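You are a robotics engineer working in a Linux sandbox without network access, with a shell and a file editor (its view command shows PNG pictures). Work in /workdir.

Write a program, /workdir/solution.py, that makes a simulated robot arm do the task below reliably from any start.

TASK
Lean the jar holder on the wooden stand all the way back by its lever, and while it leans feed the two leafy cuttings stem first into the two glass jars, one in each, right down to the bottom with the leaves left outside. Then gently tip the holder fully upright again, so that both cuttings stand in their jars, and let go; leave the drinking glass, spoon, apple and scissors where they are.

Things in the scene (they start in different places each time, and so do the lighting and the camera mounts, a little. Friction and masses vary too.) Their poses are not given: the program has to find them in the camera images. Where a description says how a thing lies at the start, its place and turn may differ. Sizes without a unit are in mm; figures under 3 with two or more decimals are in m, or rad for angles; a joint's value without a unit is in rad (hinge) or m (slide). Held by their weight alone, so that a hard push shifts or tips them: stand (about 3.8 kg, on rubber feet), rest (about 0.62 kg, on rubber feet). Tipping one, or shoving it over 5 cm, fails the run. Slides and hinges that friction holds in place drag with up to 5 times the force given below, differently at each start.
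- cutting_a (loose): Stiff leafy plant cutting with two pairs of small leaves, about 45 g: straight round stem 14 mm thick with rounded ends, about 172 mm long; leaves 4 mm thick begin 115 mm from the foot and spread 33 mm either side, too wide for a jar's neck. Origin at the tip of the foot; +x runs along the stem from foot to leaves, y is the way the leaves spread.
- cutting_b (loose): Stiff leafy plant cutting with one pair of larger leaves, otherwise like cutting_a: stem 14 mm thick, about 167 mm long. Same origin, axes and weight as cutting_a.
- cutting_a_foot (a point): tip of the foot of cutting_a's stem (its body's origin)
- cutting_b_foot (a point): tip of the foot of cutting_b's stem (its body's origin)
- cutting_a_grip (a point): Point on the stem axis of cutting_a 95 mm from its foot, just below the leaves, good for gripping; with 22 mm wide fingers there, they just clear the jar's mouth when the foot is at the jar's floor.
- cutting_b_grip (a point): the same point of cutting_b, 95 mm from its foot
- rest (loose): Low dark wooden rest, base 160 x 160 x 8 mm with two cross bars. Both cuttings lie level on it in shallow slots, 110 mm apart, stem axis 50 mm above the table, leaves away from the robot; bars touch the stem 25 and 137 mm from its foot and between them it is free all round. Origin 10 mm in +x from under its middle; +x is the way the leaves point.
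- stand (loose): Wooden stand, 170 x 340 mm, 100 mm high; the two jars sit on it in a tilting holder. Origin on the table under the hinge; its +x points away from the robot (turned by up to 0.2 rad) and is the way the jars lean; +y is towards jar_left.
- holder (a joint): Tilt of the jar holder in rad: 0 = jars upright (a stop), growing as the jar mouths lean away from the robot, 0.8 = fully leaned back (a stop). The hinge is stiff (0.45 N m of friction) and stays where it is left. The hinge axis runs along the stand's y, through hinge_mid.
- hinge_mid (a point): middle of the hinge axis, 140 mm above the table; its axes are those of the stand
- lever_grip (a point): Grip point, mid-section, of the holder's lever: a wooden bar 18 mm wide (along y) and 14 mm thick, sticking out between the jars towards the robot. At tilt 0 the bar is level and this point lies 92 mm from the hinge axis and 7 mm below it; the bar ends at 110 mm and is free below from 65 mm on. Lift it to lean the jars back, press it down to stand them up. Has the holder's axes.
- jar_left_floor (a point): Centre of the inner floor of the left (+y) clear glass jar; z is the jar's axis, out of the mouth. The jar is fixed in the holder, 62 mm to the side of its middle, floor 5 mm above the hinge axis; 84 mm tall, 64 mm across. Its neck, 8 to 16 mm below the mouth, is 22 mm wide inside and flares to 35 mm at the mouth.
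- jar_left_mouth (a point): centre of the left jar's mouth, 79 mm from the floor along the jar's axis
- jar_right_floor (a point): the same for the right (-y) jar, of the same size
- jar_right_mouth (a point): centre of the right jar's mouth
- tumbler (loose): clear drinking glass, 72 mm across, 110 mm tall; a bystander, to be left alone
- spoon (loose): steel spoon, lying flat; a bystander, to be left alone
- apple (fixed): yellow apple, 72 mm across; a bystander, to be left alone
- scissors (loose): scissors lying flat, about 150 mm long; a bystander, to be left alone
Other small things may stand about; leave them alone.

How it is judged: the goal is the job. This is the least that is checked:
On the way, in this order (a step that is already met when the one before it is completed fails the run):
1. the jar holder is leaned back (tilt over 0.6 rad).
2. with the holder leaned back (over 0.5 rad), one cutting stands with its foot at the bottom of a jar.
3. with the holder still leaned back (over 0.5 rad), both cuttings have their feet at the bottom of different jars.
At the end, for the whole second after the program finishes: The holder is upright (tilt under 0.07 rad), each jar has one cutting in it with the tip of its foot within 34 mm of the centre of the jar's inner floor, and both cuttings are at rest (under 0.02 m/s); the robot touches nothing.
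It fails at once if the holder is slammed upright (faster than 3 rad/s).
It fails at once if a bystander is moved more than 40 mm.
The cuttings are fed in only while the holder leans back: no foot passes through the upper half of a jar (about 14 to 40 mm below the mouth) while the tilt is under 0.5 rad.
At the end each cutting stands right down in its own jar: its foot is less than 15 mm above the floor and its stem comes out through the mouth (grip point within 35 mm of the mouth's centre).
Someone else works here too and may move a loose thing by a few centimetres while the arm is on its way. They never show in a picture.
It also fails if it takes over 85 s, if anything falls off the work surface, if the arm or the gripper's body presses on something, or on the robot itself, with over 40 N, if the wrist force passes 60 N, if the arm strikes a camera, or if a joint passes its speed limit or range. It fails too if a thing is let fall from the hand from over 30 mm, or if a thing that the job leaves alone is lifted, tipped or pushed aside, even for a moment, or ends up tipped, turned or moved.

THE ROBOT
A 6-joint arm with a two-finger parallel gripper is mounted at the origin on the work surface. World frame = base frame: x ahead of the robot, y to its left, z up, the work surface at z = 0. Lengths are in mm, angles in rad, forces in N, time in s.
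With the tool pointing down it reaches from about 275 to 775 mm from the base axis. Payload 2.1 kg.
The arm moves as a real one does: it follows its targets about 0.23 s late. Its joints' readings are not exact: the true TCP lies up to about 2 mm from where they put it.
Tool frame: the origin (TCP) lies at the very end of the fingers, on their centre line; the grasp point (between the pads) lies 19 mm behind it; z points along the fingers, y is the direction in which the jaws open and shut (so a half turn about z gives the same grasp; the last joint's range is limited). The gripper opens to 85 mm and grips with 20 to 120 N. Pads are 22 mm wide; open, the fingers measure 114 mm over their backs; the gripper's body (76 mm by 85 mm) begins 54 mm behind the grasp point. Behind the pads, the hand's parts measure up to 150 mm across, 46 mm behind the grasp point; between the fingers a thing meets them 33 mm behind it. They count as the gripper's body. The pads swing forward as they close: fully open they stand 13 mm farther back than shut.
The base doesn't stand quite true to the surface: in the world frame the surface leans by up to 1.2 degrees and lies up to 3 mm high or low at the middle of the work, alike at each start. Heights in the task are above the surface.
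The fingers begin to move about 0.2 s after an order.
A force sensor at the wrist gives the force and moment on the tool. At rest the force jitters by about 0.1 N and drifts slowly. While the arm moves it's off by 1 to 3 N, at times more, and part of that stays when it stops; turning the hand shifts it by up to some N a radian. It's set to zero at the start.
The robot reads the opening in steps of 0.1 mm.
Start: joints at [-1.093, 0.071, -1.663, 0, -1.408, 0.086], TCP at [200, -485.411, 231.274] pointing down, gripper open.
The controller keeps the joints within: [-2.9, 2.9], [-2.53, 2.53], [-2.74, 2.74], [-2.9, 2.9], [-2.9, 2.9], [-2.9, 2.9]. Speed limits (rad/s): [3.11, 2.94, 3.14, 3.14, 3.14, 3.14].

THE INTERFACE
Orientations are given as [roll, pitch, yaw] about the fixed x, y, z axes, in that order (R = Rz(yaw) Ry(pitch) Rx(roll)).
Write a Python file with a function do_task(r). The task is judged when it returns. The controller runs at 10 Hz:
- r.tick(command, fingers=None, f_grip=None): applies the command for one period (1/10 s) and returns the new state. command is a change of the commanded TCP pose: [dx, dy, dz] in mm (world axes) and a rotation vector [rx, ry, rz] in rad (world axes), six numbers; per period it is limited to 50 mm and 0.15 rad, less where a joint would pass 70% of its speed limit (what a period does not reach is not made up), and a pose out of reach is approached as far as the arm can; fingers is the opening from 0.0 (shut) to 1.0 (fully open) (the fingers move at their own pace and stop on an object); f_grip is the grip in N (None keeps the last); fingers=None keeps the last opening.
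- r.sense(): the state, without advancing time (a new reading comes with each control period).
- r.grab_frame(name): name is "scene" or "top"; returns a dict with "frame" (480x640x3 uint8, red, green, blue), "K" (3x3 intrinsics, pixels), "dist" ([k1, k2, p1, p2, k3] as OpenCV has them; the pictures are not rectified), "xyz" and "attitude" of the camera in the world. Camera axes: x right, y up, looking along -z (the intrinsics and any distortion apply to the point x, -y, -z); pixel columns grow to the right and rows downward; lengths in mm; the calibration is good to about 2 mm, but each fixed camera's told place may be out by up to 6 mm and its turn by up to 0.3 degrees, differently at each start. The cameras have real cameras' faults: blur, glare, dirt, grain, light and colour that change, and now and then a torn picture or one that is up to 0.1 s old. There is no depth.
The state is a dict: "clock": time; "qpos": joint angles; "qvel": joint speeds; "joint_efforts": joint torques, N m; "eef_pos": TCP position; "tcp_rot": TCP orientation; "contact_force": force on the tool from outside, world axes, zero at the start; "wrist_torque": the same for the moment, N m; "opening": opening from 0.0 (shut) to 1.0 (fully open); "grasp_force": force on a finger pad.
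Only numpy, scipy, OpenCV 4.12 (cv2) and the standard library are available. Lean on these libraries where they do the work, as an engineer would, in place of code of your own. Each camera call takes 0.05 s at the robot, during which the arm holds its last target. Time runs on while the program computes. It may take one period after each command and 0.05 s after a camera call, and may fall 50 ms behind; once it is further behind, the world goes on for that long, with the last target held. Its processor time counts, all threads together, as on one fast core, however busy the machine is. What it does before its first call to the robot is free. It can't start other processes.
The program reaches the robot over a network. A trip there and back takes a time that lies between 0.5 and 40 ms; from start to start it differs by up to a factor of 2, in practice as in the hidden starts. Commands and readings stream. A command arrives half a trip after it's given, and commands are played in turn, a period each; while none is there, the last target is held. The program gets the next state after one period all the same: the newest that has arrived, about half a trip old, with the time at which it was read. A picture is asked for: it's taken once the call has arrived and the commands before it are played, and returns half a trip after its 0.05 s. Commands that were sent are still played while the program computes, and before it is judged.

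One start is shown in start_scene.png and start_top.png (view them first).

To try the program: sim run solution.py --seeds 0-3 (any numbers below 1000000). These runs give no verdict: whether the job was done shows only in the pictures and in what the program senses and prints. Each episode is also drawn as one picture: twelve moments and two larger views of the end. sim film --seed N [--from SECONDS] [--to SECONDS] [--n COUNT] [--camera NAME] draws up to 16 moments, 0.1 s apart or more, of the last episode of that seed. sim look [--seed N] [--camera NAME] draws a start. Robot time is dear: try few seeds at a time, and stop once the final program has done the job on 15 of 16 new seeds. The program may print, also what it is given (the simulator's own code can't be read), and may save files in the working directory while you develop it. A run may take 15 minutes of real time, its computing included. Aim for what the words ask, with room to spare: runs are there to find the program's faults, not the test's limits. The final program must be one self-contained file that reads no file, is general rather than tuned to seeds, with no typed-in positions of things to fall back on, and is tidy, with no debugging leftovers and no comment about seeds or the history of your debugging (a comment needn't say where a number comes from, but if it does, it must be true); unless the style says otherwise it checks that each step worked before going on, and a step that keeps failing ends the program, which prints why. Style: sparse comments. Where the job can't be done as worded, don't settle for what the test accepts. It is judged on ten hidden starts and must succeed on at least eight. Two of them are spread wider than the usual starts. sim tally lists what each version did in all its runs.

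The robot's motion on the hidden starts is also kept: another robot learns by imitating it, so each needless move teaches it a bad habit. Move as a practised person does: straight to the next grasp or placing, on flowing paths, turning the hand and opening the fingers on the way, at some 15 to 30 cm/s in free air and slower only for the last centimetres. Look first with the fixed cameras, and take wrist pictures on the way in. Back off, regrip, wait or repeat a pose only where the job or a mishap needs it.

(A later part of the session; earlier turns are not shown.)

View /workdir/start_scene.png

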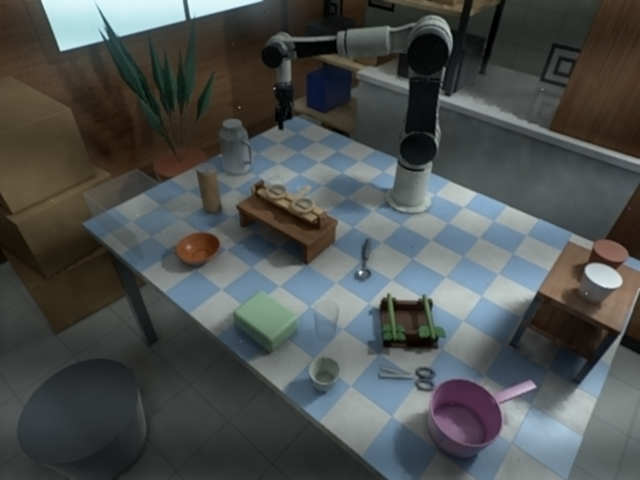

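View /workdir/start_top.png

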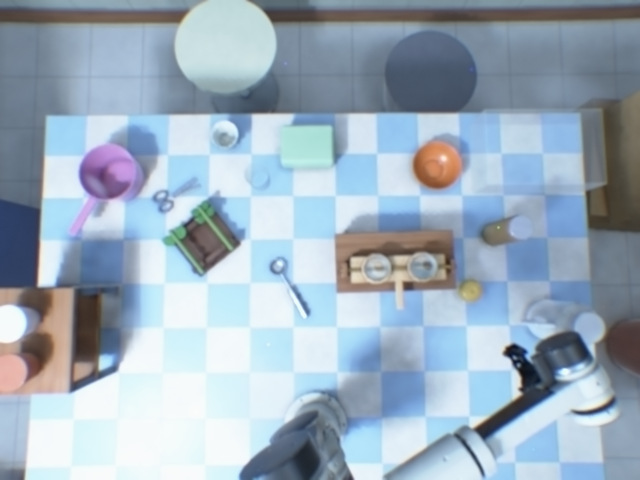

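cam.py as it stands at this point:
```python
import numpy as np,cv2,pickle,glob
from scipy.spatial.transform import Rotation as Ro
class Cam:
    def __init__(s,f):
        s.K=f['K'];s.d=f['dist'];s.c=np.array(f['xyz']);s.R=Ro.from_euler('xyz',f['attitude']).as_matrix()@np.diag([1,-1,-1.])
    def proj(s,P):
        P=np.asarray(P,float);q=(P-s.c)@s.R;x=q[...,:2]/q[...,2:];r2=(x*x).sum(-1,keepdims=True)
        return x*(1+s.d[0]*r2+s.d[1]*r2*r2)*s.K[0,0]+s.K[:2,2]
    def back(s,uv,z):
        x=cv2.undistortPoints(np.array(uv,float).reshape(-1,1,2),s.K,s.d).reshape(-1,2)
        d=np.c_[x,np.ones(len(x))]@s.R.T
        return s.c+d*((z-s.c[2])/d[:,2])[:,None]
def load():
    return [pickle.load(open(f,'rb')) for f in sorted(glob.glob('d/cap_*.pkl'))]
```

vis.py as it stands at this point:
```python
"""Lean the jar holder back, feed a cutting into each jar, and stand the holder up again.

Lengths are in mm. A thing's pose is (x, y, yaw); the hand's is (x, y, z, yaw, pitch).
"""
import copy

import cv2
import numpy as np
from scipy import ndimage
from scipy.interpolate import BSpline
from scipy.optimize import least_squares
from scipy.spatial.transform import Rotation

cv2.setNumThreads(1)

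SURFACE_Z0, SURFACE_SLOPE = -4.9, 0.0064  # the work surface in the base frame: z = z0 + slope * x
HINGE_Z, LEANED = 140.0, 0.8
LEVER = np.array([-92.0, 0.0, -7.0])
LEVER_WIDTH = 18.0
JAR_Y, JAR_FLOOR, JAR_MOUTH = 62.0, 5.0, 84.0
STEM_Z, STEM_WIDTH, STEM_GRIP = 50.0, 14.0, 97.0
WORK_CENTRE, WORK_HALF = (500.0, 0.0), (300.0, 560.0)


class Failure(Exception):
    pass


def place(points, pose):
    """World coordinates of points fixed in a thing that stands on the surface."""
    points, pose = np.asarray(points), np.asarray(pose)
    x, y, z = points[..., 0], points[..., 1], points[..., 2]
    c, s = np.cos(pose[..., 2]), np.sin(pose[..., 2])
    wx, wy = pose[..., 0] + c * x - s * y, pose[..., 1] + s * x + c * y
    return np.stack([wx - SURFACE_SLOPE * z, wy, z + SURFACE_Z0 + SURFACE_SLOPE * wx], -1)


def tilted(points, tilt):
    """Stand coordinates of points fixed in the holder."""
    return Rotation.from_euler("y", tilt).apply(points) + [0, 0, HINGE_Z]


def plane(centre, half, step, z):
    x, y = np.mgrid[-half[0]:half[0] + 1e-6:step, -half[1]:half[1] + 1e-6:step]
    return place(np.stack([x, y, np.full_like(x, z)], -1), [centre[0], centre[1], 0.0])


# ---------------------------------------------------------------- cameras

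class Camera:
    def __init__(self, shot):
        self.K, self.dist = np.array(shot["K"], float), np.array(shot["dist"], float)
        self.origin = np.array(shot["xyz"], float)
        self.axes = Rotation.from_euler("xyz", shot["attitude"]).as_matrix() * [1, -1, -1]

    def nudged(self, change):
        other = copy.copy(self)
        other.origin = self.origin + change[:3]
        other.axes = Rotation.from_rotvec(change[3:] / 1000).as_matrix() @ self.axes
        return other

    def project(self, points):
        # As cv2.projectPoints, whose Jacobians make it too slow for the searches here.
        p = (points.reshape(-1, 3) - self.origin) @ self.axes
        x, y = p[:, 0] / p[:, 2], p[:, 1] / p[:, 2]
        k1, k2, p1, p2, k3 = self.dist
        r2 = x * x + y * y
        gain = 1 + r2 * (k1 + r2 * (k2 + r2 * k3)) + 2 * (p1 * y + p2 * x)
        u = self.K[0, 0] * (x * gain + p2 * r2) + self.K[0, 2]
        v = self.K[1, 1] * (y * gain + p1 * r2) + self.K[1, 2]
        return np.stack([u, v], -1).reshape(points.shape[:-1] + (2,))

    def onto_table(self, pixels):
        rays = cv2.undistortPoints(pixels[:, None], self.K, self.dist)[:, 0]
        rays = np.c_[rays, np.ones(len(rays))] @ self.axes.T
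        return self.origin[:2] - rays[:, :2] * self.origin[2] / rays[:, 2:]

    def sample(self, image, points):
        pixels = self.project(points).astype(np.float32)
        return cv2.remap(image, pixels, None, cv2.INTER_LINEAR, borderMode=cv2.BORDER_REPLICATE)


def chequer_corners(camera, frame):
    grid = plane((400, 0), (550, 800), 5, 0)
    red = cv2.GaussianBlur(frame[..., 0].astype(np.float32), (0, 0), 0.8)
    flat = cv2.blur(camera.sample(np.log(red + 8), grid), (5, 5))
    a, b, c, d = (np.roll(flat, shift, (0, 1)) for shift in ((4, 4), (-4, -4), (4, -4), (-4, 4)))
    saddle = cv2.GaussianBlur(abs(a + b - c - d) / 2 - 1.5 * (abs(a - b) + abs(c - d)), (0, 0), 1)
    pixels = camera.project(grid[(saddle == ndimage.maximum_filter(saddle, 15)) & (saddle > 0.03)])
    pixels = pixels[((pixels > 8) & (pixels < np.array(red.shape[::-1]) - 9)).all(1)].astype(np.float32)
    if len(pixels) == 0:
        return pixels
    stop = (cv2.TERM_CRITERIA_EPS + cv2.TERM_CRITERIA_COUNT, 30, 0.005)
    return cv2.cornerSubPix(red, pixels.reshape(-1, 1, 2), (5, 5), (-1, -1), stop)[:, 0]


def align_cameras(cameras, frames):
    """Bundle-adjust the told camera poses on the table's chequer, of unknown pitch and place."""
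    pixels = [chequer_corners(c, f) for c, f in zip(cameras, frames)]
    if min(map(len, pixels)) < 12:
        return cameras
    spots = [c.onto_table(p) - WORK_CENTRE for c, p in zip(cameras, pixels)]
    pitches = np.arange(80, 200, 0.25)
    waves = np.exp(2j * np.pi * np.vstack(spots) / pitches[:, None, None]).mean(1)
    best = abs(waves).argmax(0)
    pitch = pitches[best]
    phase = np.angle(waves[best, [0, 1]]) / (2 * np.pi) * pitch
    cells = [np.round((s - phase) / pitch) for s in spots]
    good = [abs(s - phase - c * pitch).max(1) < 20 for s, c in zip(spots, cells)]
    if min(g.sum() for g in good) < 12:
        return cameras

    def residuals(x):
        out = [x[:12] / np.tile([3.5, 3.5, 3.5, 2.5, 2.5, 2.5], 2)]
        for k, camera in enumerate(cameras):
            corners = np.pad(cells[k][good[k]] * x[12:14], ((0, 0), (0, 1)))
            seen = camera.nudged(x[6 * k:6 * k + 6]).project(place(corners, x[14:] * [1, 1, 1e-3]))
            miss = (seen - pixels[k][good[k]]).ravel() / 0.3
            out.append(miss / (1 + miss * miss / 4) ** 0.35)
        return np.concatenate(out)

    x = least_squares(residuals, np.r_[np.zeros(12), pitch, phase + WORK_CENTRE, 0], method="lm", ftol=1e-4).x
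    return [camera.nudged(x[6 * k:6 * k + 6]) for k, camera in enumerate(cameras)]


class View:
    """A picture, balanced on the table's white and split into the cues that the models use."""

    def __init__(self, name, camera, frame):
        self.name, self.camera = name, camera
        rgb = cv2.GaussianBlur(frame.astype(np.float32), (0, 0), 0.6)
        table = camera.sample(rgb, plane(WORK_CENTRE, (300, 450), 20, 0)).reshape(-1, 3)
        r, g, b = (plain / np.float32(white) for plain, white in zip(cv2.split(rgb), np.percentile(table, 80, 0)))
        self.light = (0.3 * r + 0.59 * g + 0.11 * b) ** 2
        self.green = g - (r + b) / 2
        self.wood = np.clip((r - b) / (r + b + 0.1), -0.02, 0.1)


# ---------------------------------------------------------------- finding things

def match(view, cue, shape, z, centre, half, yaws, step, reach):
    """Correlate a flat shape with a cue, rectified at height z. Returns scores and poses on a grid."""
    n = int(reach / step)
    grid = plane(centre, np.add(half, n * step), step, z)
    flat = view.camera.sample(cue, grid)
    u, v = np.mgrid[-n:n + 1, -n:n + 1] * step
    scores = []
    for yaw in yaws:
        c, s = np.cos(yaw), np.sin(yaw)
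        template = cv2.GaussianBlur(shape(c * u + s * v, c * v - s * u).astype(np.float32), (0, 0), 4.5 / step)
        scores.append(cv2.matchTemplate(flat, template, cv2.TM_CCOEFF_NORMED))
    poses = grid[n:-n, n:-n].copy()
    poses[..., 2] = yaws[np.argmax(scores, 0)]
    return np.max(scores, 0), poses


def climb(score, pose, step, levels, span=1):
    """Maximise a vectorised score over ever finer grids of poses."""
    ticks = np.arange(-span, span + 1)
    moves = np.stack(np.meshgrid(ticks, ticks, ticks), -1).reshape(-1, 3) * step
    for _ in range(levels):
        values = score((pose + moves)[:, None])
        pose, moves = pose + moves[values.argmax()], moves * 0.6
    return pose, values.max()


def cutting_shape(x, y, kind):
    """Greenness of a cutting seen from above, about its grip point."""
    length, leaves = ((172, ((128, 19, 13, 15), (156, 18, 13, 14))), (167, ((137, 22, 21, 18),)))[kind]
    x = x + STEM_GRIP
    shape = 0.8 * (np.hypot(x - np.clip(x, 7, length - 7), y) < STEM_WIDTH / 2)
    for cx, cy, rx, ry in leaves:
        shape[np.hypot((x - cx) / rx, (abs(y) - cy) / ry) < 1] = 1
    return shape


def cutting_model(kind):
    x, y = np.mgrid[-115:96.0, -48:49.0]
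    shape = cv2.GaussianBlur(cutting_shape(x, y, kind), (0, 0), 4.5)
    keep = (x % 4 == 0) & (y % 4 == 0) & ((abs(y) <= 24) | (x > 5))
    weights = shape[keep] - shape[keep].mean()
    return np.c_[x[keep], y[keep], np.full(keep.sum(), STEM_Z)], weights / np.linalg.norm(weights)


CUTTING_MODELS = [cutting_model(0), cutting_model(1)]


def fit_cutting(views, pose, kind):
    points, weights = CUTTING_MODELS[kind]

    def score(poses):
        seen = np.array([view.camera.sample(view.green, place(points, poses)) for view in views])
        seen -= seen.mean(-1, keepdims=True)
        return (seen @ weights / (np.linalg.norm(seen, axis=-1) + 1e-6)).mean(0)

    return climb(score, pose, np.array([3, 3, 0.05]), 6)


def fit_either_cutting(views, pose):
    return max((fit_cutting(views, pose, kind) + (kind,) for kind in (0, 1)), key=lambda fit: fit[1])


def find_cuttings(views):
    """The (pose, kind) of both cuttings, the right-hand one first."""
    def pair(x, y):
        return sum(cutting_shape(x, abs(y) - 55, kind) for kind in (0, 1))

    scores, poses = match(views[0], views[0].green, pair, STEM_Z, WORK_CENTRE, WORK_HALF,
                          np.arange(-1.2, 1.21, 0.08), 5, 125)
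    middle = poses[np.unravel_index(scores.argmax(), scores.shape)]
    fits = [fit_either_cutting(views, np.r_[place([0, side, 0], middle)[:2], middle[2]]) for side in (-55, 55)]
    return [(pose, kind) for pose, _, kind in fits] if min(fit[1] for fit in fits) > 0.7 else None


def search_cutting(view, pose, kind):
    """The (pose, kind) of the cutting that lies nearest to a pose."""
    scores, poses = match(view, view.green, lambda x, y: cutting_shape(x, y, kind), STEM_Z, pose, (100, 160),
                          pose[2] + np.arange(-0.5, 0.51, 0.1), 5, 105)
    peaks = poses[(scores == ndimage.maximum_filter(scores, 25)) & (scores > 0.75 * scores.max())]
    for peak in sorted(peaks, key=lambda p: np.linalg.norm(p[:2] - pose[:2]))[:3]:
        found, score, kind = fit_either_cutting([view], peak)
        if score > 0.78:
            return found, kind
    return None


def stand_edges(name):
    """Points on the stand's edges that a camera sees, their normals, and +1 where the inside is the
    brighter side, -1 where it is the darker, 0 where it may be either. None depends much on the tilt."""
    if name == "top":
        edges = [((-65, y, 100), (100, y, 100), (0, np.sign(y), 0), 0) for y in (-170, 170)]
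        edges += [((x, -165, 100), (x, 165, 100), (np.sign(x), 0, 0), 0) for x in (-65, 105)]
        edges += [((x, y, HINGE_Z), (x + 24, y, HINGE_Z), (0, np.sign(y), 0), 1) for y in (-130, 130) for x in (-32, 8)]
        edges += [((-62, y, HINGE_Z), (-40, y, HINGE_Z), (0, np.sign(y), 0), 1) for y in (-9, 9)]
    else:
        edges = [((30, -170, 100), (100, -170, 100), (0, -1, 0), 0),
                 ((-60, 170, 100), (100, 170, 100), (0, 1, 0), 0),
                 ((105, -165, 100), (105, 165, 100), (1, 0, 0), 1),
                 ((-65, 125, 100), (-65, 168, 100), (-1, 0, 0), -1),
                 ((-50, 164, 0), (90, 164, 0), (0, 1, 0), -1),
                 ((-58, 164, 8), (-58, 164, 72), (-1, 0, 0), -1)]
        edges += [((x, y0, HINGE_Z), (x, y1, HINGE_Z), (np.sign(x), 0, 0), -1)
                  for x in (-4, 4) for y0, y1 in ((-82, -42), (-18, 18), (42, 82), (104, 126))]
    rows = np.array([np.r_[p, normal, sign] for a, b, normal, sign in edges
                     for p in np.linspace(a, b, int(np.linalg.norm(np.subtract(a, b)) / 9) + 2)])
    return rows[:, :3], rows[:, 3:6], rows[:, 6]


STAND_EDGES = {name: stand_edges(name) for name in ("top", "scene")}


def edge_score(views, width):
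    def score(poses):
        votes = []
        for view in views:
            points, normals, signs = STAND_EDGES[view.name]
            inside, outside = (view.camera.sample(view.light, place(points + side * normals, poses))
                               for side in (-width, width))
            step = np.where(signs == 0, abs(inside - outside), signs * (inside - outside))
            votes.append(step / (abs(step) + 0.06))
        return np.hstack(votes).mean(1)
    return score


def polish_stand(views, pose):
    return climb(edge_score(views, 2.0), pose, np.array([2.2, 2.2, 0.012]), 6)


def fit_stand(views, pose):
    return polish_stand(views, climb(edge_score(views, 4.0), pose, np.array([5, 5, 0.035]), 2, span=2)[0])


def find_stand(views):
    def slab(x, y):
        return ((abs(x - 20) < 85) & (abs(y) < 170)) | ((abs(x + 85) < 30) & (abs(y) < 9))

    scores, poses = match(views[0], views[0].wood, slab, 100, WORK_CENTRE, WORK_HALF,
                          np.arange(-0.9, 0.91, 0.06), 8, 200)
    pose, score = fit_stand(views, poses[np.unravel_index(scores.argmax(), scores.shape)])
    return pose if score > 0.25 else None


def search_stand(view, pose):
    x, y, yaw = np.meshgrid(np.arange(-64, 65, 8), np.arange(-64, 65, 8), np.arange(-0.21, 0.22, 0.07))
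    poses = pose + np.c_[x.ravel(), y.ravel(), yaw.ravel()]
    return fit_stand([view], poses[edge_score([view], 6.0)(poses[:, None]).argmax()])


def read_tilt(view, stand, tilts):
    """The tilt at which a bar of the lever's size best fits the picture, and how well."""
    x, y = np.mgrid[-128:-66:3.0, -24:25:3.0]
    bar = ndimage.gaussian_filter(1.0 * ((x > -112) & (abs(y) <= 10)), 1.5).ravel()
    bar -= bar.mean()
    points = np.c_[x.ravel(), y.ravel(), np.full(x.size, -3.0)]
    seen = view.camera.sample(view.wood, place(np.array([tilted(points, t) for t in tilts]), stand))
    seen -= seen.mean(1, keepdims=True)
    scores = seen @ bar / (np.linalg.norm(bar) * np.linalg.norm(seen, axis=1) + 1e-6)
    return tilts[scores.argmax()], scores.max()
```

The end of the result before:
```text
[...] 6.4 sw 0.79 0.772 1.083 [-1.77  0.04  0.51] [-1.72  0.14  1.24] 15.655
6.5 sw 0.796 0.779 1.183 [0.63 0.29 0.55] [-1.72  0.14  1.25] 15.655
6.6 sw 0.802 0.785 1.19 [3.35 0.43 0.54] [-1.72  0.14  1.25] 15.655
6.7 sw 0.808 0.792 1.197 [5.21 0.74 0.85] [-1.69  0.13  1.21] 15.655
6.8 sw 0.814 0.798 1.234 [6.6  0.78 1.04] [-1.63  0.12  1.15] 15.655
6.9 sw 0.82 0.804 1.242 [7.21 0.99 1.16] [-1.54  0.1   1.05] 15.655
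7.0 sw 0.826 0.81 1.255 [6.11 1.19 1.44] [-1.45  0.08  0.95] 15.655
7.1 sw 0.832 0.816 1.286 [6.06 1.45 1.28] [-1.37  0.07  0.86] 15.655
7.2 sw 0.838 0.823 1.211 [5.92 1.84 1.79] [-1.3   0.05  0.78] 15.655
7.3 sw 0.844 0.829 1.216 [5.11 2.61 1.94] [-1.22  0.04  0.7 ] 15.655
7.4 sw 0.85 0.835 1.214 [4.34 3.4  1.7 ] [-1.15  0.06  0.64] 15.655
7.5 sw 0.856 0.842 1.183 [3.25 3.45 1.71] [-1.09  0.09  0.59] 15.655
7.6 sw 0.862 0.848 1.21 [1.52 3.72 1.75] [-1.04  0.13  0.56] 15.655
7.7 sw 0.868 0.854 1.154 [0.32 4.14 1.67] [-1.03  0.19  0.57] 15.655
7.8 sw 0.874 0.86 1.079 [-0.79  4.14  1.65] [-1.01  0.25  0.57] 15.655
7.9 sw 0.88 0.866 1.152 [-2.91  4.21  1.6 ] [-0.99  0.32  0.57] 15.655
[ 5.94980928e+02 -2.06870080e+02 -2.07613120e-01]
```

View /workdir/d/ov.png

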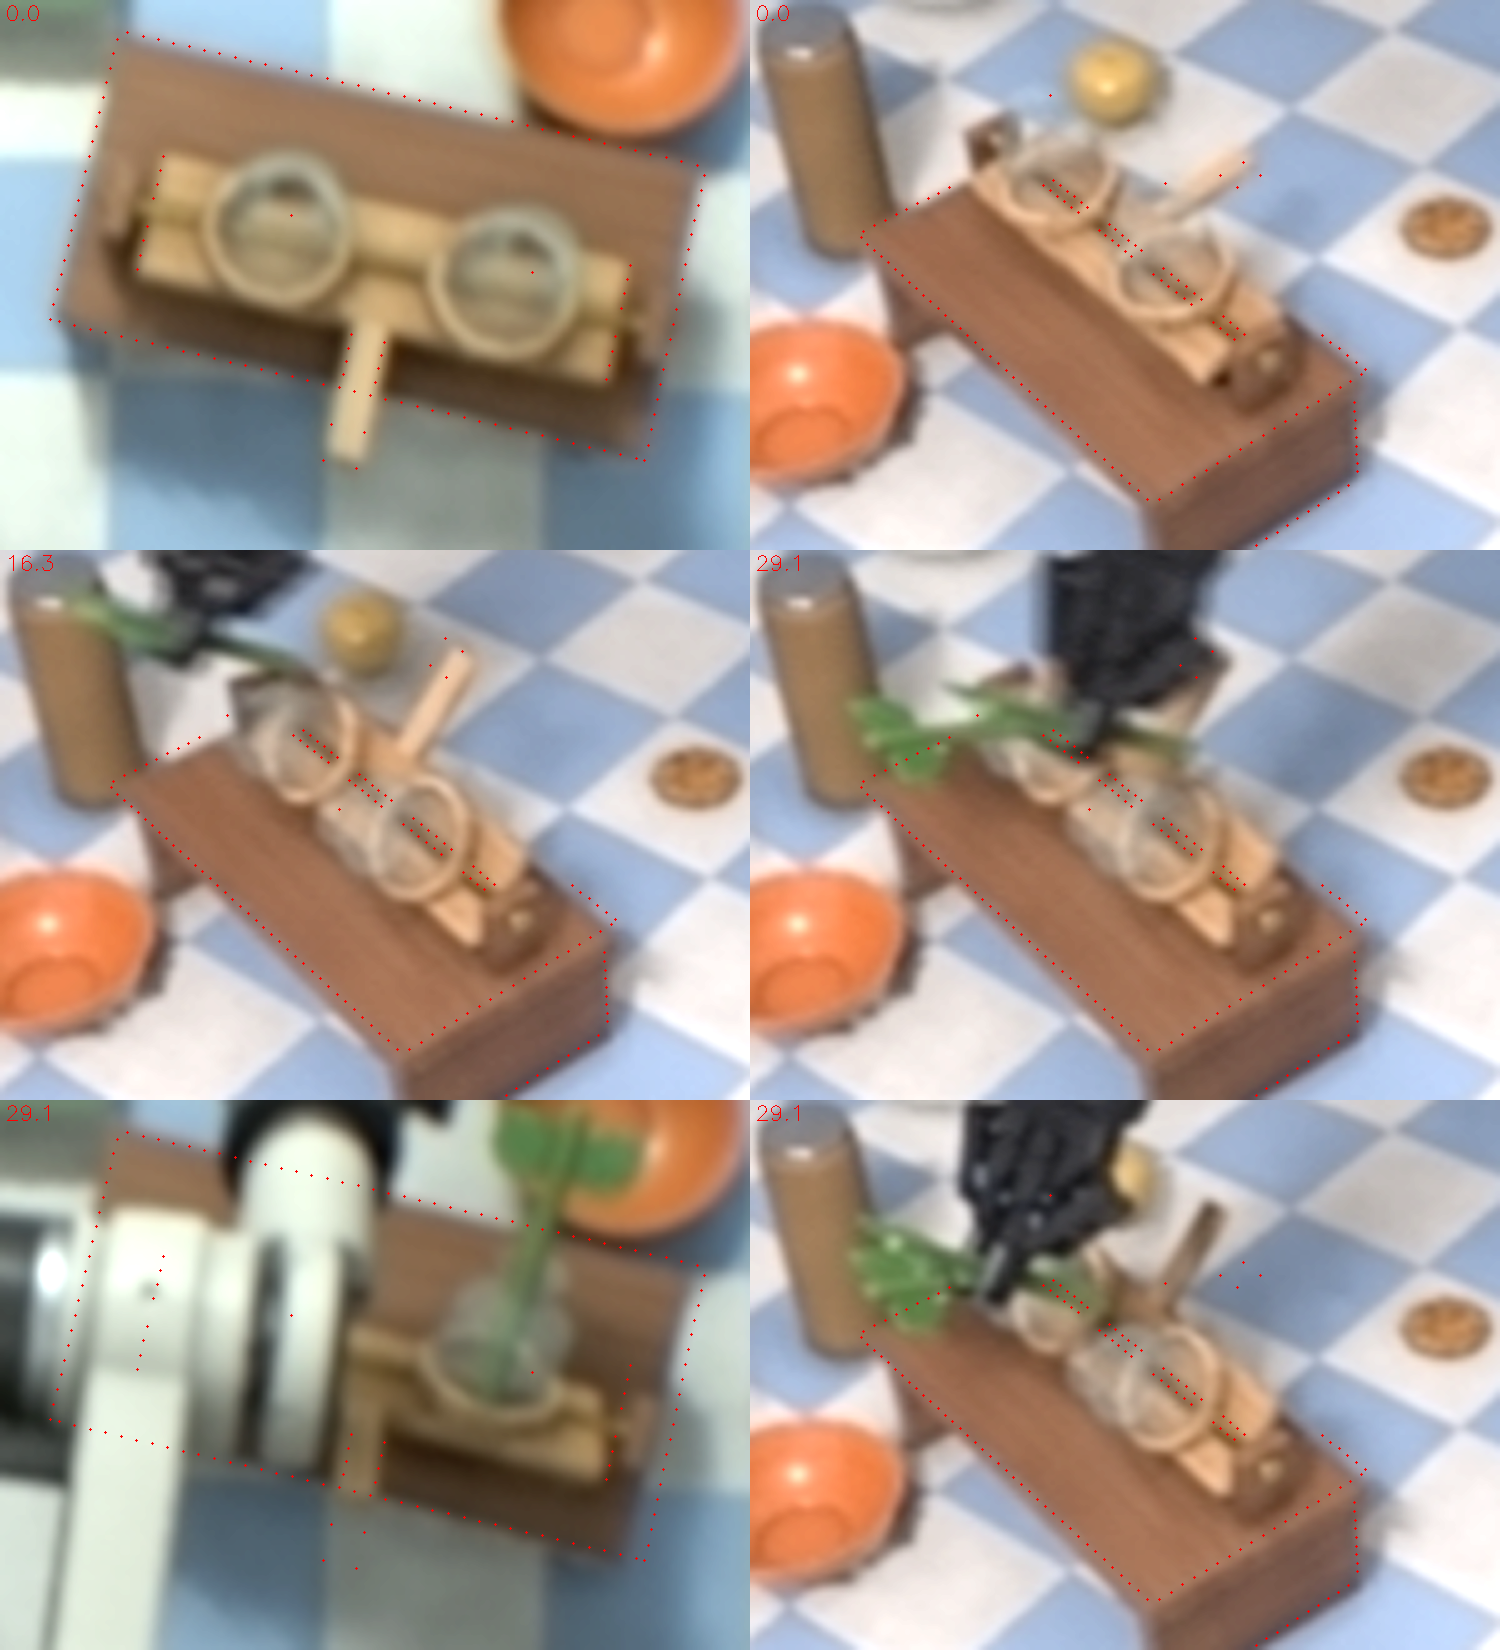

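```bash
cd /workdir; cat > nud.py <<'E'
from vis import *
import pickle,glob,sys
np.set_printoptions(precision=2,suppress=True,linewidth=190)
N=('top','scene');k=np.array([1,1,100])
for f in sorted(glob.glob('d/run_*')):
    if sys.argv[1:] and f[6:-4] not in sys.argv: continue
    LOG,FR,ST=pickle.load(open(f,'rb'));fr=[f[2]['frame'] for f in FR[:2]]
    cams=dict(zip(N,align_cameras([Camera(f[2]) for f in FR[:2]],fr)));V=lambda i:View(FR[i][1],cams[FR[i][1]],FR[i][2]['frame'])
    st=find_stand([V(0),V(1)]);o=[]
    for a,b in((0,-2),(1,-1)):
        p=polish_stand([V(a)],st);q=polish_stand([V(b)],st);o+=[(p[0]-st)*k,(q[0]-p[0])*k,np.array([p[1],q[1]]),'|']
    print(f,*o)
E
python3 nud.py; cat > av.py <<'E'
from vis import *
from cam import load
N=('top','scene');A=[0,0,0]
for d in load():
    fr=[np.mean([x['frame'] for x in d[n][:3]],0).astype('f4') for n in N];cams=align_cameras([Camera(d[n][0]) for n in N],fr)
    V=[View(*a) for a in zip(N,cams,fr)];st=find_stand(V)
    Z,Y=np.mgrid[140:-30:-.3333,-200:200:.3333];Z2,X=np.mgrid[160:-10:-.3333,140:-100:-.3333]
    for i,P in enumerate((np.stack([0*Y+105,Y,Z],-1),np.stack([X,0*X+164,Z2],-1))):
        a=cams[1].sample(fr[1],place(P,st));A[i]=A[i]+a/a.mean((0,1))**1*np.array([1.05,1,.95])
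o=[]
for a in A[:2]:
    a=np.clip(a/np.percentile(a,99)*255,0,255).astype('u1')[...,::-1].copy()
    for i in(0,1):
        for j in(0,1):a[i::30,j::30]=(0,0,255)
    o.append(cv2.copyMakeBorder(a,0,0,0,1201-a.shape[1],0))
cv2.imwrite('d/avg.png',np.vstack(o))
E
python3 av.py
```

View /workdir/d/avg.png

```text
d/run_415850.pkl [-0.3  -0.49 -0.1 ] [-0.88  3.33 -1.64] [0.58 0.4 ] | [0.36 0.17 0.2 ] [ 1.95  5.07 -2.13] [0.35 0.23] |
d/run_426703.pkl [ 0.72  0.   -0.16] [ 1.31 -0.53  0.16] [0.65 0.63] | [-0.84 -0.6  -0.94] [0.84 0.6  0.94] [0.37 0.43] |
d/run_431042.pkl [-0.48 -0.29  0.  ] [ 1.86  2.85 -0.66] [0.58 0.6 ] | [ 0.    0.17 -0.09] [ 0.71  3.52 -1.39] [0.59 0.56] |
d/run_434677.pkl [-0.19  0.29  0.24] [0.19 0.72 0.02] [0.57 0.55] | [ 0.02  2.01 -1.  ] [ 1.3  -0.98  1.11] [0.47 0.43] |
d/run_447577.pkl [ 0.51 -0.51  0.65] [ 0.51  1.52 -0.39] [0.55 0.59] | [-0.51  1.67 -1.29] [-0.19  0.81  0.  ] [0.43 0.49] |
```

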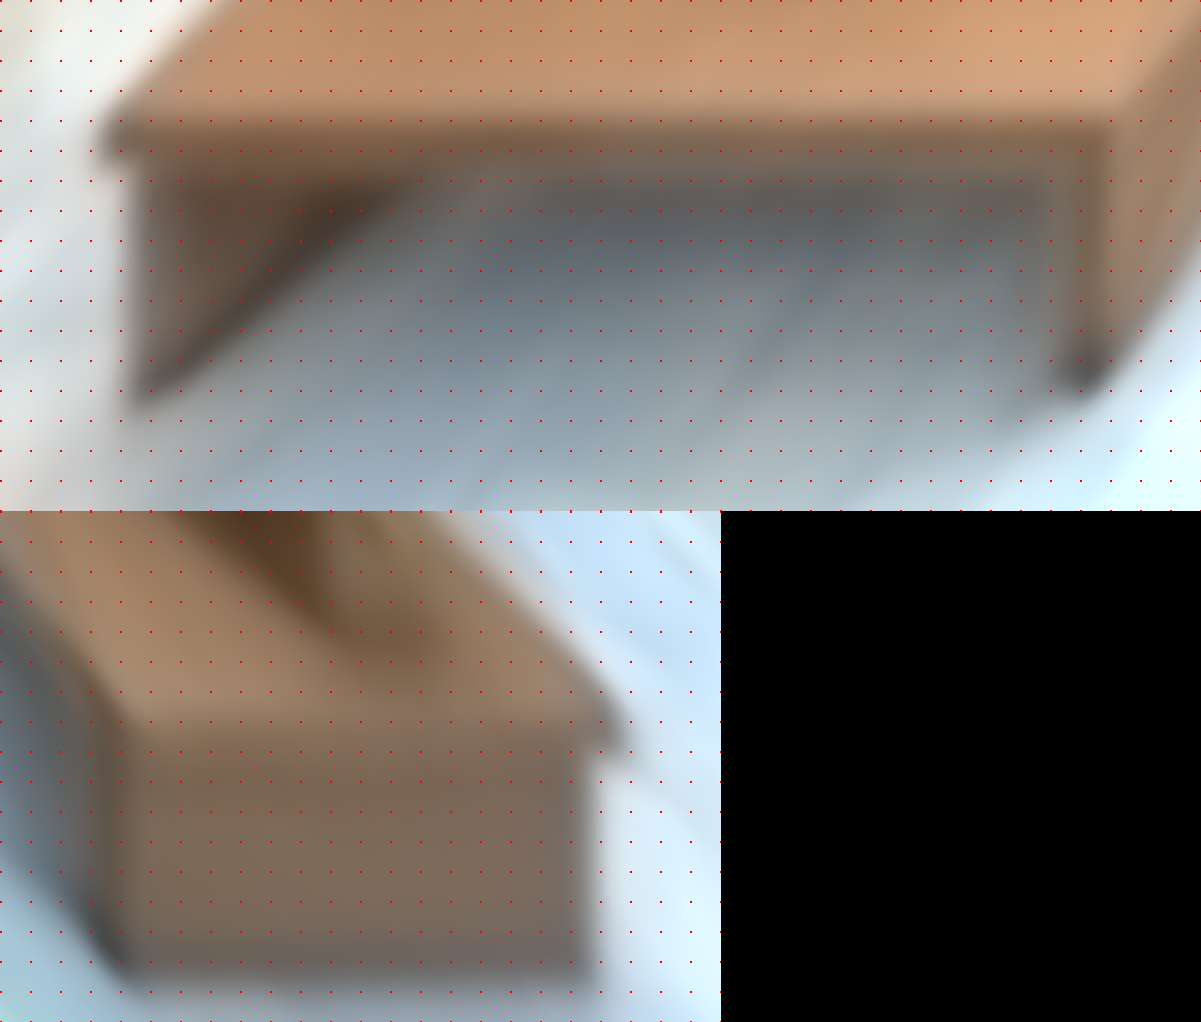

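```bash
cd /workdir; cat > ik.py <<'E'
import numpy as np
from scipy.spatial.transform import Rotation as Ro
from scipy.optimize import least_squares
OFF=[(0,0,291.03),(8.68,0,346.41),(0,0,505.31),(0,-54.02,0),(0,0,323.25),(0,0,0)]
AX=np.array([(0,0,1),(0,1,0),(0,-1,0),(0,0,1),(0,-1,0),(0,0,1.)])
def fk(q):
    R=np.eye(3);p=np.zeros(3);J=[]
    for a,o,t in zip(AX,OFF,q):
        J.append((R@a,p.copy()));R=R@Ro.from_rotvec(a*t).as_matrix();p=p+R@o
    return p,R@np.diag([-1,-1,1]),np.array([np.r_[np.cross(a,p-o),a] for a,o in J]).T
def ik(pose,q):
    T=Ro.from_euler('xyz',[np.pi,-pose[4],pose[3]]).as_matrix()
    for i in range(40):
        p,R,J=fk(q);e=np.r_[pose[:3]-p,Ro.from_matrix(T@R.T).as_rotvec()]
        if abs(e).max()<1e-3:return q
        d=np.linalg.solve(J,e);q=q+d/max(1,abs(d).max()/.3)
    return q*np.nan
if __name__=='__main__':
  np.set_printoptions(precision=2,suppress=True,linewidth=190)
  print(fk([-1.093,.071,-1.663,0,-1.408,.086])[0])
  for x in(400,450,520,620,680):
   for y,yaw in((-60,0),(-80,.3),(-250,-.4),(-250,0),(-250,.3),(-150,-.45)):
    o=[]
    for lx,ly,lz,pi in((-85,0,115,.4),(-76,0,183,-.4),(86,62,197,.77),(86,-62,197,.77),(165,-62,320,.77)):
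        P=np.array([x+lx*np.cos(yaw)-ly*np.sin(yaw),y+lx*np.sin(yaw)+ly*np.cos(yaw),lz,yaw,pi]);o.append(ik(P,np.array([-.2,.3,-1.8,0,-1,0]))[3:5])
    print(x,y,yaw,*o)
E
python3 ik.py
```

```text
[ 196.52 -496.99  230.6 ]
400 -60 0 [ 0.01 -1.12] [-0.01 -1.66] [-0.27 -0.57] [ 0.33 -0.59] [ 0.2  -0.74]
400 -80 0.3 [ 0.29 -1.08] [-0.13 -1.63] [ 0.38 -0.69] [ 0.72 -0.8 ] [ 0.53 -0.88]
400 -250 -0.4 [ 0.04 -0.89] [-0.02 -1.66] [-0.2  -0.44] [ 0.37 -0.5 ] [ 0.22 -0.69]
400 -250 0 [ 0.33 -0.96] [-0.15 -1.61] [ 0.56 -0.65] [ 0.76 -0.79] [ 0.57 -0.89]
400 -250 0.3 [ 0.42 -1.06] [-0.25 -1.55] [ 0.78 -0.93] [ 0.83 -1.  ] [ 0.7  -1.08]
400 -150 -0.45 [-0.19 -1.05] [ 0.08 -1.66] [-0.64 -0.58] [-0.15 -0.5 ] [-0.09 -0.68]
450 -60 0 [ 0.01 -0.94] [-0.   -1.66] [-0.27 -0.47] [ 0.32 -0.51] [ 0.19 -0.69]
450 -80 0.3 [ 0.29 -0.96] [-0.12 -1.62] [ 0.43 -0.6 ] [ 0.72 -0.73] [ 0.51 -0.85]
450 -250 -0.4 [ 0.   -0.81] [-0.   -1.67] [-0.29 -0.4 ] [ 0.28 -0.45] [ 0.16 -0.66]
450 -250 0 [ 0.31 -0.89] [-0.14 -1.63] [ 0.54 -0.58] [ 0.74 -0.73] [ 0.53 -0.85]
450 -250 0.3 [ 0.42 -1.01] [-0.24 -1.57] [ 0.78 -0.85] [ 0.82 -0.95] [ 0.68 -1.04]
450 -150 -0.45 [-0.21 -0.91] [ 0.09 -1.66] [-0.7  -0.52] [-0.26 -0.44] [-0.15 -0.65]
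520 -60 0 [ 0.01 -0.8 ] [-0.   -1.68] [-0.26 -0.39] [ 0.29 -0.45] [ 0.17 -0.66]
520 -80 0.3 [ 0.28 -0.86] [-0.12 -1.65] [ 0.47 -0.53] [ 0.71 -0.68] [ 0.5  -0.82]
520 -250 -0.4 [-0.04 -0.74] [ 0.02 -1.71] [-0.38 -0.37] [ 0.15 -0.4 ] [ 0.08 -0.64]
520 -250 0 [ 0.28 -0.83] [-0.13 -1.68] [ 0.5  -0.52] [ 0.69 -0.66] [ 0.48 -0.82]
520 -250 0.3 [ 0.4  -0.96] [-0.22 -1.61] [ 0.77 -0.78] [ 0.8 -0.9] [ 0.65 -1.01]
520 -150 -0.45 [-0.23 -0.79] [ 0.1  -1.69] [-0.74 -0.48] [-0.38 -0.39] [-0.21 -0.63]
620 -60 0 [ 0.01 -0.72] [-0.   -1.75] [-0.22 -0.36] [ 0.24 -0.42] [ 0.14 -0.67]
620 -80 0.3 [ 0.27 -0.8 ] [-0.12 -1.72] [ 0.49 -0.5 ] [ 0.66 -0.65] [ 0.46 -0.82]
620 -250 -0.4 [-0.09 -0.71] [ 0.04 -1.81] [-0.43 -0.39] [-0.01 -0.39] [-0.01 -0.66]
620 -250 0 [ 0.24 -0.79] [-0.11 -1.78] [ 0.42 -0.48] [ 0.6  -0.62] [ 0.41 -0.82]
620 -250 0.3 [ 0.37 -0.92] [-0.21 -1.71] [ 0.73 -0.72] [ 0.75 -0.86] [ 0.59 -1.01]
620 -150 -0.45 [-0.25 -0.73] [ 0.11 -1.77] [-0.73 -0.48] [-0.47 -0.38] [-0.26 -0.64]
680 -60 0 [ 0.01 -0.71] [-0.   -1.83] [-0.19 -0.38] [ 0.21 -0.43] [ 0.12 -0.7 ]
680 -80 0.3 [ 0.26 -0.8 ] [-0.12 -1.8 ] [ 0.47 -0.51] [ 0.62 -0.66] [ 0.43 -0.85]
680 -250 -0.4 [-0.1  -0.72] [ 0.05 -1.91] [-0.42 -0.43] [-0.08 -0.41] [-0.04 -0.7 ]
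680 -250 0 [ 0.21 -0.79] [-0.11 -1.88] [ 0.37 -0.49] [ 0.54 -0.63] [ 0.36 -0.85]
680 -250 0.3 [ 0.35 -0.93] [-0.21 -1.81] [ 0.69 -0.71] [ 0.71 -0.87] [ 0.55 -1.04]
680 -150 -0.45 [-0.25 -0.74] [ 0.12 -1.85] [-0.7  -0.51] [-0.48 -0.41] [-0.27 -0.68]
```

```bash
cd /workdir; python3 - <<'E'
s=open('vis.py').read()
def rep(a,b):
    global s
    assert a in s,a
    s=s.replace(a,b)
rep("STEM_GRIP = 50.0, 14.0, 97.0","STEM_GRIP = 50.0, 14.0, 96.0")
rep("((172, ((128, 19, 13, 15), (156, 18, 13, 14))), (167, ((137, 22, 21, 18),)))","((172, ((129.5, 19, 13, 15), (157.5, 18, 13, 14))), (167, ((138.5, 22, 21, 18),)))")
a=s.index('def stand_edges');b=s.index('def polish_stand')
s=s[:a]+'''def stand_edges(name):
    """Points on the stand's edges that a camera sees, their normals, and whether each is on its outline."""
    if name == "top":
        outline = [((-65, y, 100), (105, y, 100), (0, np.sign(y), 0)) for y in (-170, 170)]
        outline += [((x, -165, 100), (x, 165, 100), (np.sign(x), 0, 0)) for x in (-65, 105)]
        inner = [((x, y, HINGE_Z), (x + 24, y, HINGE_Z), (0, np.sign(y), 0)) for y in (-130, 130) for x in (-32, 8)]
        inner += [((-62, y, HINGE_Z), (-40, y, HINGE_Z), (0, np.sign(y), 0)) for y in (-9, 9)]
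    else:
        outline = [((30, -170, 100), (100, -170, 100), (0, -1, 0)),
                   ((-65, 125, 100), (-65, 168, 100), (-1, 0, 0)),
                   ((105, -70, 84), (105, 130, 84), (0, 0, -1)),
                   ((-52, 164, 3), (92, 164, 3), (0, 1, 0)),
                   ((-59, 164, 10), (-59, 164, 74), (-1, 0, 0)),
                   ((99, 146, 10), (99, 146, 74), (0, -1, 0)),
                   ((99, -164, 10), (99, -164, 74), (0, -1, 0)),
                   ((20, -146, 3), (92, -146, 3), (0, 1, 0))]
        inner = [((-60, 170, 100), (100, 170, 100), (0, 1, 0)), ((105, -165, 100), (105, 165, 100), (1, 0, 0))]
    rows = np.array([np.r_[p, normal, k < len(outline)] for k, (a, b, normal) in enumerate(outline + inner)
                     for p in np.linspace(a, b, int(np.linalg.norm(np.subtract(a, b)) / 9) + 2)])
    return rows[:, :3], rows[:, 3:6], rows[:, 6] > 0


STAND_EDGES = {name: stand_edges(name) for name in ("top", "scene")}


def step_across(view, cue, points, normals, poses, width):
    inside, outside = (view.camera.sample(cue, place(points + side * normals, poses)) for side in (-width, width))
    return inside - outside


def outline_score(view, poses, every=2):
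    """How well wood lies inside the stand's outline and none outside. Colour is blurred, so this is coarse."""
    points, normals, outline = STAND_EDGES[view.name]
    step = step_across(view, view.wood, points[outline][::every], normals[outline][::every], poses, 9.0)
    return step.mean(-1) / 0.12


def edge_score(views, width):
    def score(poses):
        total = 0
        for view in views:
            step = abs(step_across(view, view.light, *STAND_EDGES[view.name][:2], poses, width))
            total = total + (step / (step + 0.04)).mean(-1) + 0.5 * outline_score(view, poses)
        return total / len(views)
    return score


'''+s[b:]
rep('''    return fit_stand([view], poses[edge_score([view], 6.0)(poses[:, None]).argmax()])''','''    return fit_stand([view], poses[outline_score(view, poses[:, None]).argmax()])''')
open('vis.py','w').write(s)
E
cat > ts.py <<'E'
from vis import *
from cam import load
import pickle,glob,time
np.set_printoptions(precision=2,suppress=True,linewidth=190)
N=('top','scene');k=np.array([1,1,100]);rng=np.random.default_rng(0)
for d in load():
    fr=[d[n][0]['frame'] for n in N];cams=align_cameras([Camera(d[n][0]) for n in N],fr)
    V=[View(*a) for a in zip(N,cams,fr)];st=find_stand(V);a=fit_stand(V[:1],st);t=time.time();b=search_stand(V[1],st+[30,-25,.1]);t=time.time()-t
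    w=[polish_stand(V[1:],st+[r*np.cos(a),r*np.sin(a),0]) for r in(12,20,35) for a in range(6)]
    print(st,(a[0]-st)*k,round(a[1],2),(b[0]-st)*k,round(b[1],2),'wrong',np.array([max(x[1] for x in w[i:i+6]) for i in(0,6,12)]),round(t,2))
for f in sorted(glob.glob('d/run_*')):
    LOG,FR,ST=pickle.load(open(f,'rb'));fr=[f[2]['frame'] for f in FR[:2]]
    cams=dict(zip(N,align_cameras([Camera(f[2]) for f in FR[:2]],fr)));V=lambda i:View(FR[i][1],cams[FR[i][1]],FR[i][2]['frame'])
    st=find_stand([V(0),V(1)]);print(f)
    for i in range(1,len(FR)):
        t=time.time();p=polish_stand([V(i)],st);t=time.time()-t;q=search_stand(V(i),st+rng.uniform(-1,1,3)*[40,40,.15]);print('  ',round(FR[i][0]),FR[i][1],(p[0]-st)*k,round(p[1],2),(q[0]-st)*k,round(q[1],2),round(t,3))
E
OMP_NUM_THREADS=1 python3 ts.py
```

```text
[ 600.64 -171.81    0.03] [-1.83 -0.72  0.46] 0.96 [ 2.59  3.09 -1.19] 0.74 wrong [0.73 0.55 0.49] 0.03
[ 617.53 -101.17    0.22] [-0.51 -0.19  0.41] 0.95 [ 0.89  0.48 -0.87] 0.64 wrong [0.6 0.5 0.4] 0.03
[575.72 -84.71  -0.1 ] [-1.64 -0.77  0.06] 0.99 [ 2.03  2.32 -0.24] 0.74 wrong [0.69 0.6  0.53] 0.03
[ 564.52 -210.83   -0.33] [-0.83 -0.17  0.32] 0.86 [-3.64  1.96  0.75] 0.65 wrong [0.63 0.47 0.43] 0.03
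[ 595.71 -206.93   -0.22] [-0.99 -0.48  0.65] 0.95 [3.95 0.6  2.23] 0.82 wrong [0.78 0.65 0.48] 0.03
[ 453.48 -225.88    0.06] [-0.17  0.    0.17] 1.0 [ 1.29  1.68 -0.69] 0.6 wrong [0.58 0.47 0.34] 0.02
[ 574.85 -210.19   -0.07] [-0.64 -0.99  0.  ] 0.91 [1.32 1.   0.38] 0.7 wrong [0.66 0.5  0.41] 0.03
[ 494.83 -138.19    0.26] [-1.48 -0.17  1.2 ] 0.98 [-0.67  3.31 -1.68] 0.72 wrong [0.7  0.58 0.48] 0.03
[ 487.84 -162.01    0.04] [-0.81 -0.11  0.7 ] 1.01 [ 2.    2.   -0.47] 0.73 wrong [0.7  0.61 0.4 ] 0.03
[ 538.76 -191.71   -0.39] [-1.5   0.36  0.65] 0.99 [ 0.71 -0.24  0.19] 0.68 wrong [0.63 0.48 0.4 ] 0.03
[ 509.88 -241.4     0.04] [ 0.77 -1.07  0.33] 0.95 [ 1.    2.79 -1.67] 0.64 wrong [0.62 0.5  0.38] 0.03
[ 530.97 -193.34   -0.01] [-0.32 -0.43 -0.2 ] 0.91 [1.   0.51 1.38] 0.6 wrong [0.56 0.48 0.39] 0.03
d/run_415850.pkl
   0 scene [3.52 0.3  1.75] 0.82 [3.43 0.43 1.82] 0.82 0.014
   3 scene [3.52 0.48 1.66] 0.82 [3.31 0.46 1.69] 0.82 0.014
   11 scene [ 3.06  5.24 -0.8 ] 0.8 [ 3.17  7.53 -1.84] 0.82 0.013
   16 scene [ 2.93  5.24 -0.85] 0.8 [ 3.69  7.75 -1.74] 0.82 0.014
   24 scene [ 3.35  5.24 -0.68] 0.78 [ 3.89  7.69 -1.34] 0.79 0.013
   29 scene [ 3.35  5.24 -0.53] 0.77 [ 3.56  8.08 -1.68] 0.79 0.013
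   29 scene [ 3.35  5.24 -0.68] 0.77 [ 5.09  7.81 -0.63] 0.79 0.012
   29 scene [ 3.52  5.24 -0.64] 0.77 [ 4.94  7.82 -0.75] 0.79 0.013
   29 scene [ 3.35  5.24 -0.53] 0.77 [ 3.79  8.1  -1.73] 0.79 0.013
   29 top [-1.37  4.48 -2.18] 0.7 [-1.36  4.35 -2.02] 0.7 0.014
   29 scene [ 3.35  5.24 -0.68] 0.77 [ 3.79  8.15 -1.65] 0.79 0.014
d/run_426703.pkl
   0 scene [ 1.15  1.61 -0.56] 0.6 [ 1.4   1.54 -0.78] 0.6 0.014
   3 scene [0.   0.   0.26] 0.67 [0.43 0.07 0.23] 0.67 0.015
   10 scene [-1.   -1.32  0.  ] 0.71 [-0.88 -1.4  -0.33] 0.71 0.013
   14 scene [-0.51 -0.81 -0.62] 0.7 [-0.34 -0.74 -0.45] 0.7 0.013
   21 scene [ 0.   -0.81 -0.09] 0.75 [ 0.02 -0.54 -0.52] 0.75 0.013
   25 scene [ 0.96  0.29 -0.16] 0.69 [ 0.79  0.4  -0.53] 0.69 0.013
   31 scene [-0.29 -0.6  -0.16] 0.67 [-0.35 -0.55 -0.4 ] 0.67 0.014
   37 top [ 0.49  0.36 -0.85] 0.97 [ 0.4   0.23 -0.79] 0.97 0.013
   37 scene [ 1.44  1.17 -0.78] 0.69 [ 1.61  0.95 -0.7 ] 0.69 0.013
d/run_431042.pkl
   0 scene [ 0.84  0.83 -0.93] 0.66 [ 0.97  1.01 -1.03] 0.66 0.017
   3 scene [ 0.86  0.36 -0.77] 0.63 [ 0.94  0.9  -0.74] 0.63 0.016
   11 scene [ 3.69  2.01 -0.85] 0.62 [ 3.66  2.   -0.81] 0.62 0.018
   15 scene [ 3.63  2.2  -0.58] 0.64 [ 3.72  2.61 -0.71] 0.64 0.017
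   21 scene [ 3.52  1.03 -0.38] 0.64 [ 3.28  1.01 -0.44] 0.64 0.017
   26 scene [ 3.71  2.35 -0.55] 0.61 [ 3.68  2.6  -0.6 ] 0.61 0.017
   26 scene [ 3.71  1.91 -0.32] 0.6 [ 3.92  2.12 -0.4 ] 0.6 0.018
   32 scene [ 4.    2.39 -0.11] 0.59 [ 4.11  2.63 -0.25] 0.59 0.017
   38 top [ 1.02  2.37 -0.75] 0.97 [ 0.98  2.28 -0.67] 0.97 0.017
   38 scene [ 3.2   3.84 -1.47] 0.64 [ 3.34  3.72 -1.41] 0.64 0.017
d/run_434677.pkl
   0 scene [ 0.72  0.24 -0.7 ] 0.69 [ 0.72  0.37 -0.65] 0.69 0.015
   3 scene [ 0.4   0.88 -0.67] 0.69 [ 0.89  1.31 -0.9 ] 0.69 0.013
   9 scene [ 1.41  1.05 -1.73] 0.65 [ 1.6   0.98 -1.57] 0.65 0.013
   14 scene [ 3.09  2.84 -0.57] 0.71 [ 3.08  2.96 -0.65] 0.71 0.013
   20 scene [2.11 0.98 0.09] 0.64 [ 0.67 -0.26  0.05] 0.64 0.014
   25 scene [ 3.52  2.2  -0.05] 0.71 [ 3.27  2.58 -0.35] 0.71 0.014
   30 scene [ 3.52  3.33 -0.72] 0.72 [ 4.03  2.92 -0.27] 0.72 0.014
   37 top [-0.36  0.83  0.17] 0.99 [-0.41  0.72  0.13] 0.99 0.013
   37 scene [ 3.52  3.2  -0.55] 0.7 [ 3.28  2.97 -0.4 ] 0.7 0.014
d/run_447577.pkl
   0 scene [0.68 0.36 0.63] 0.56 [1.44 0.32 1.35] 0.56 0.017
   3 scene [ 0.6   0.6  -0.17] 0.65 [ 0.47  0.5  -0.17] 0.65 0.016
   10 scene [ 1.    2.2  -0.86] 0.67 [ 0.89  2.18 -1.  ] 0.67 0.017
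   14 scene [ 1.61  1.17 -0.2 ] 0.66 [1.14 1.96 0.27] 0.66 0.017
   20 scene [ 0.62  2.03 -0.83] 0.65 [1.45 1.85 0.2 ] 0.65 0.016
   25 scene [1.9  1.05 0.95] 0.7 [1.11 0.88 0.13] 0.7 0.017
   30 scene [1.07 0.88 0.2 ] 0.66 [1.71 1.09 0.92] 0.65 0.016
   37 top [ 0.81  1.13 -1.01] 0.99 [ 0.88  0.98 -0.87] 0.99 0.016
   37 scene [1.91 1.91 0.85] 0.63 [1.48 2.31 0.33] 0.63 0.015
```

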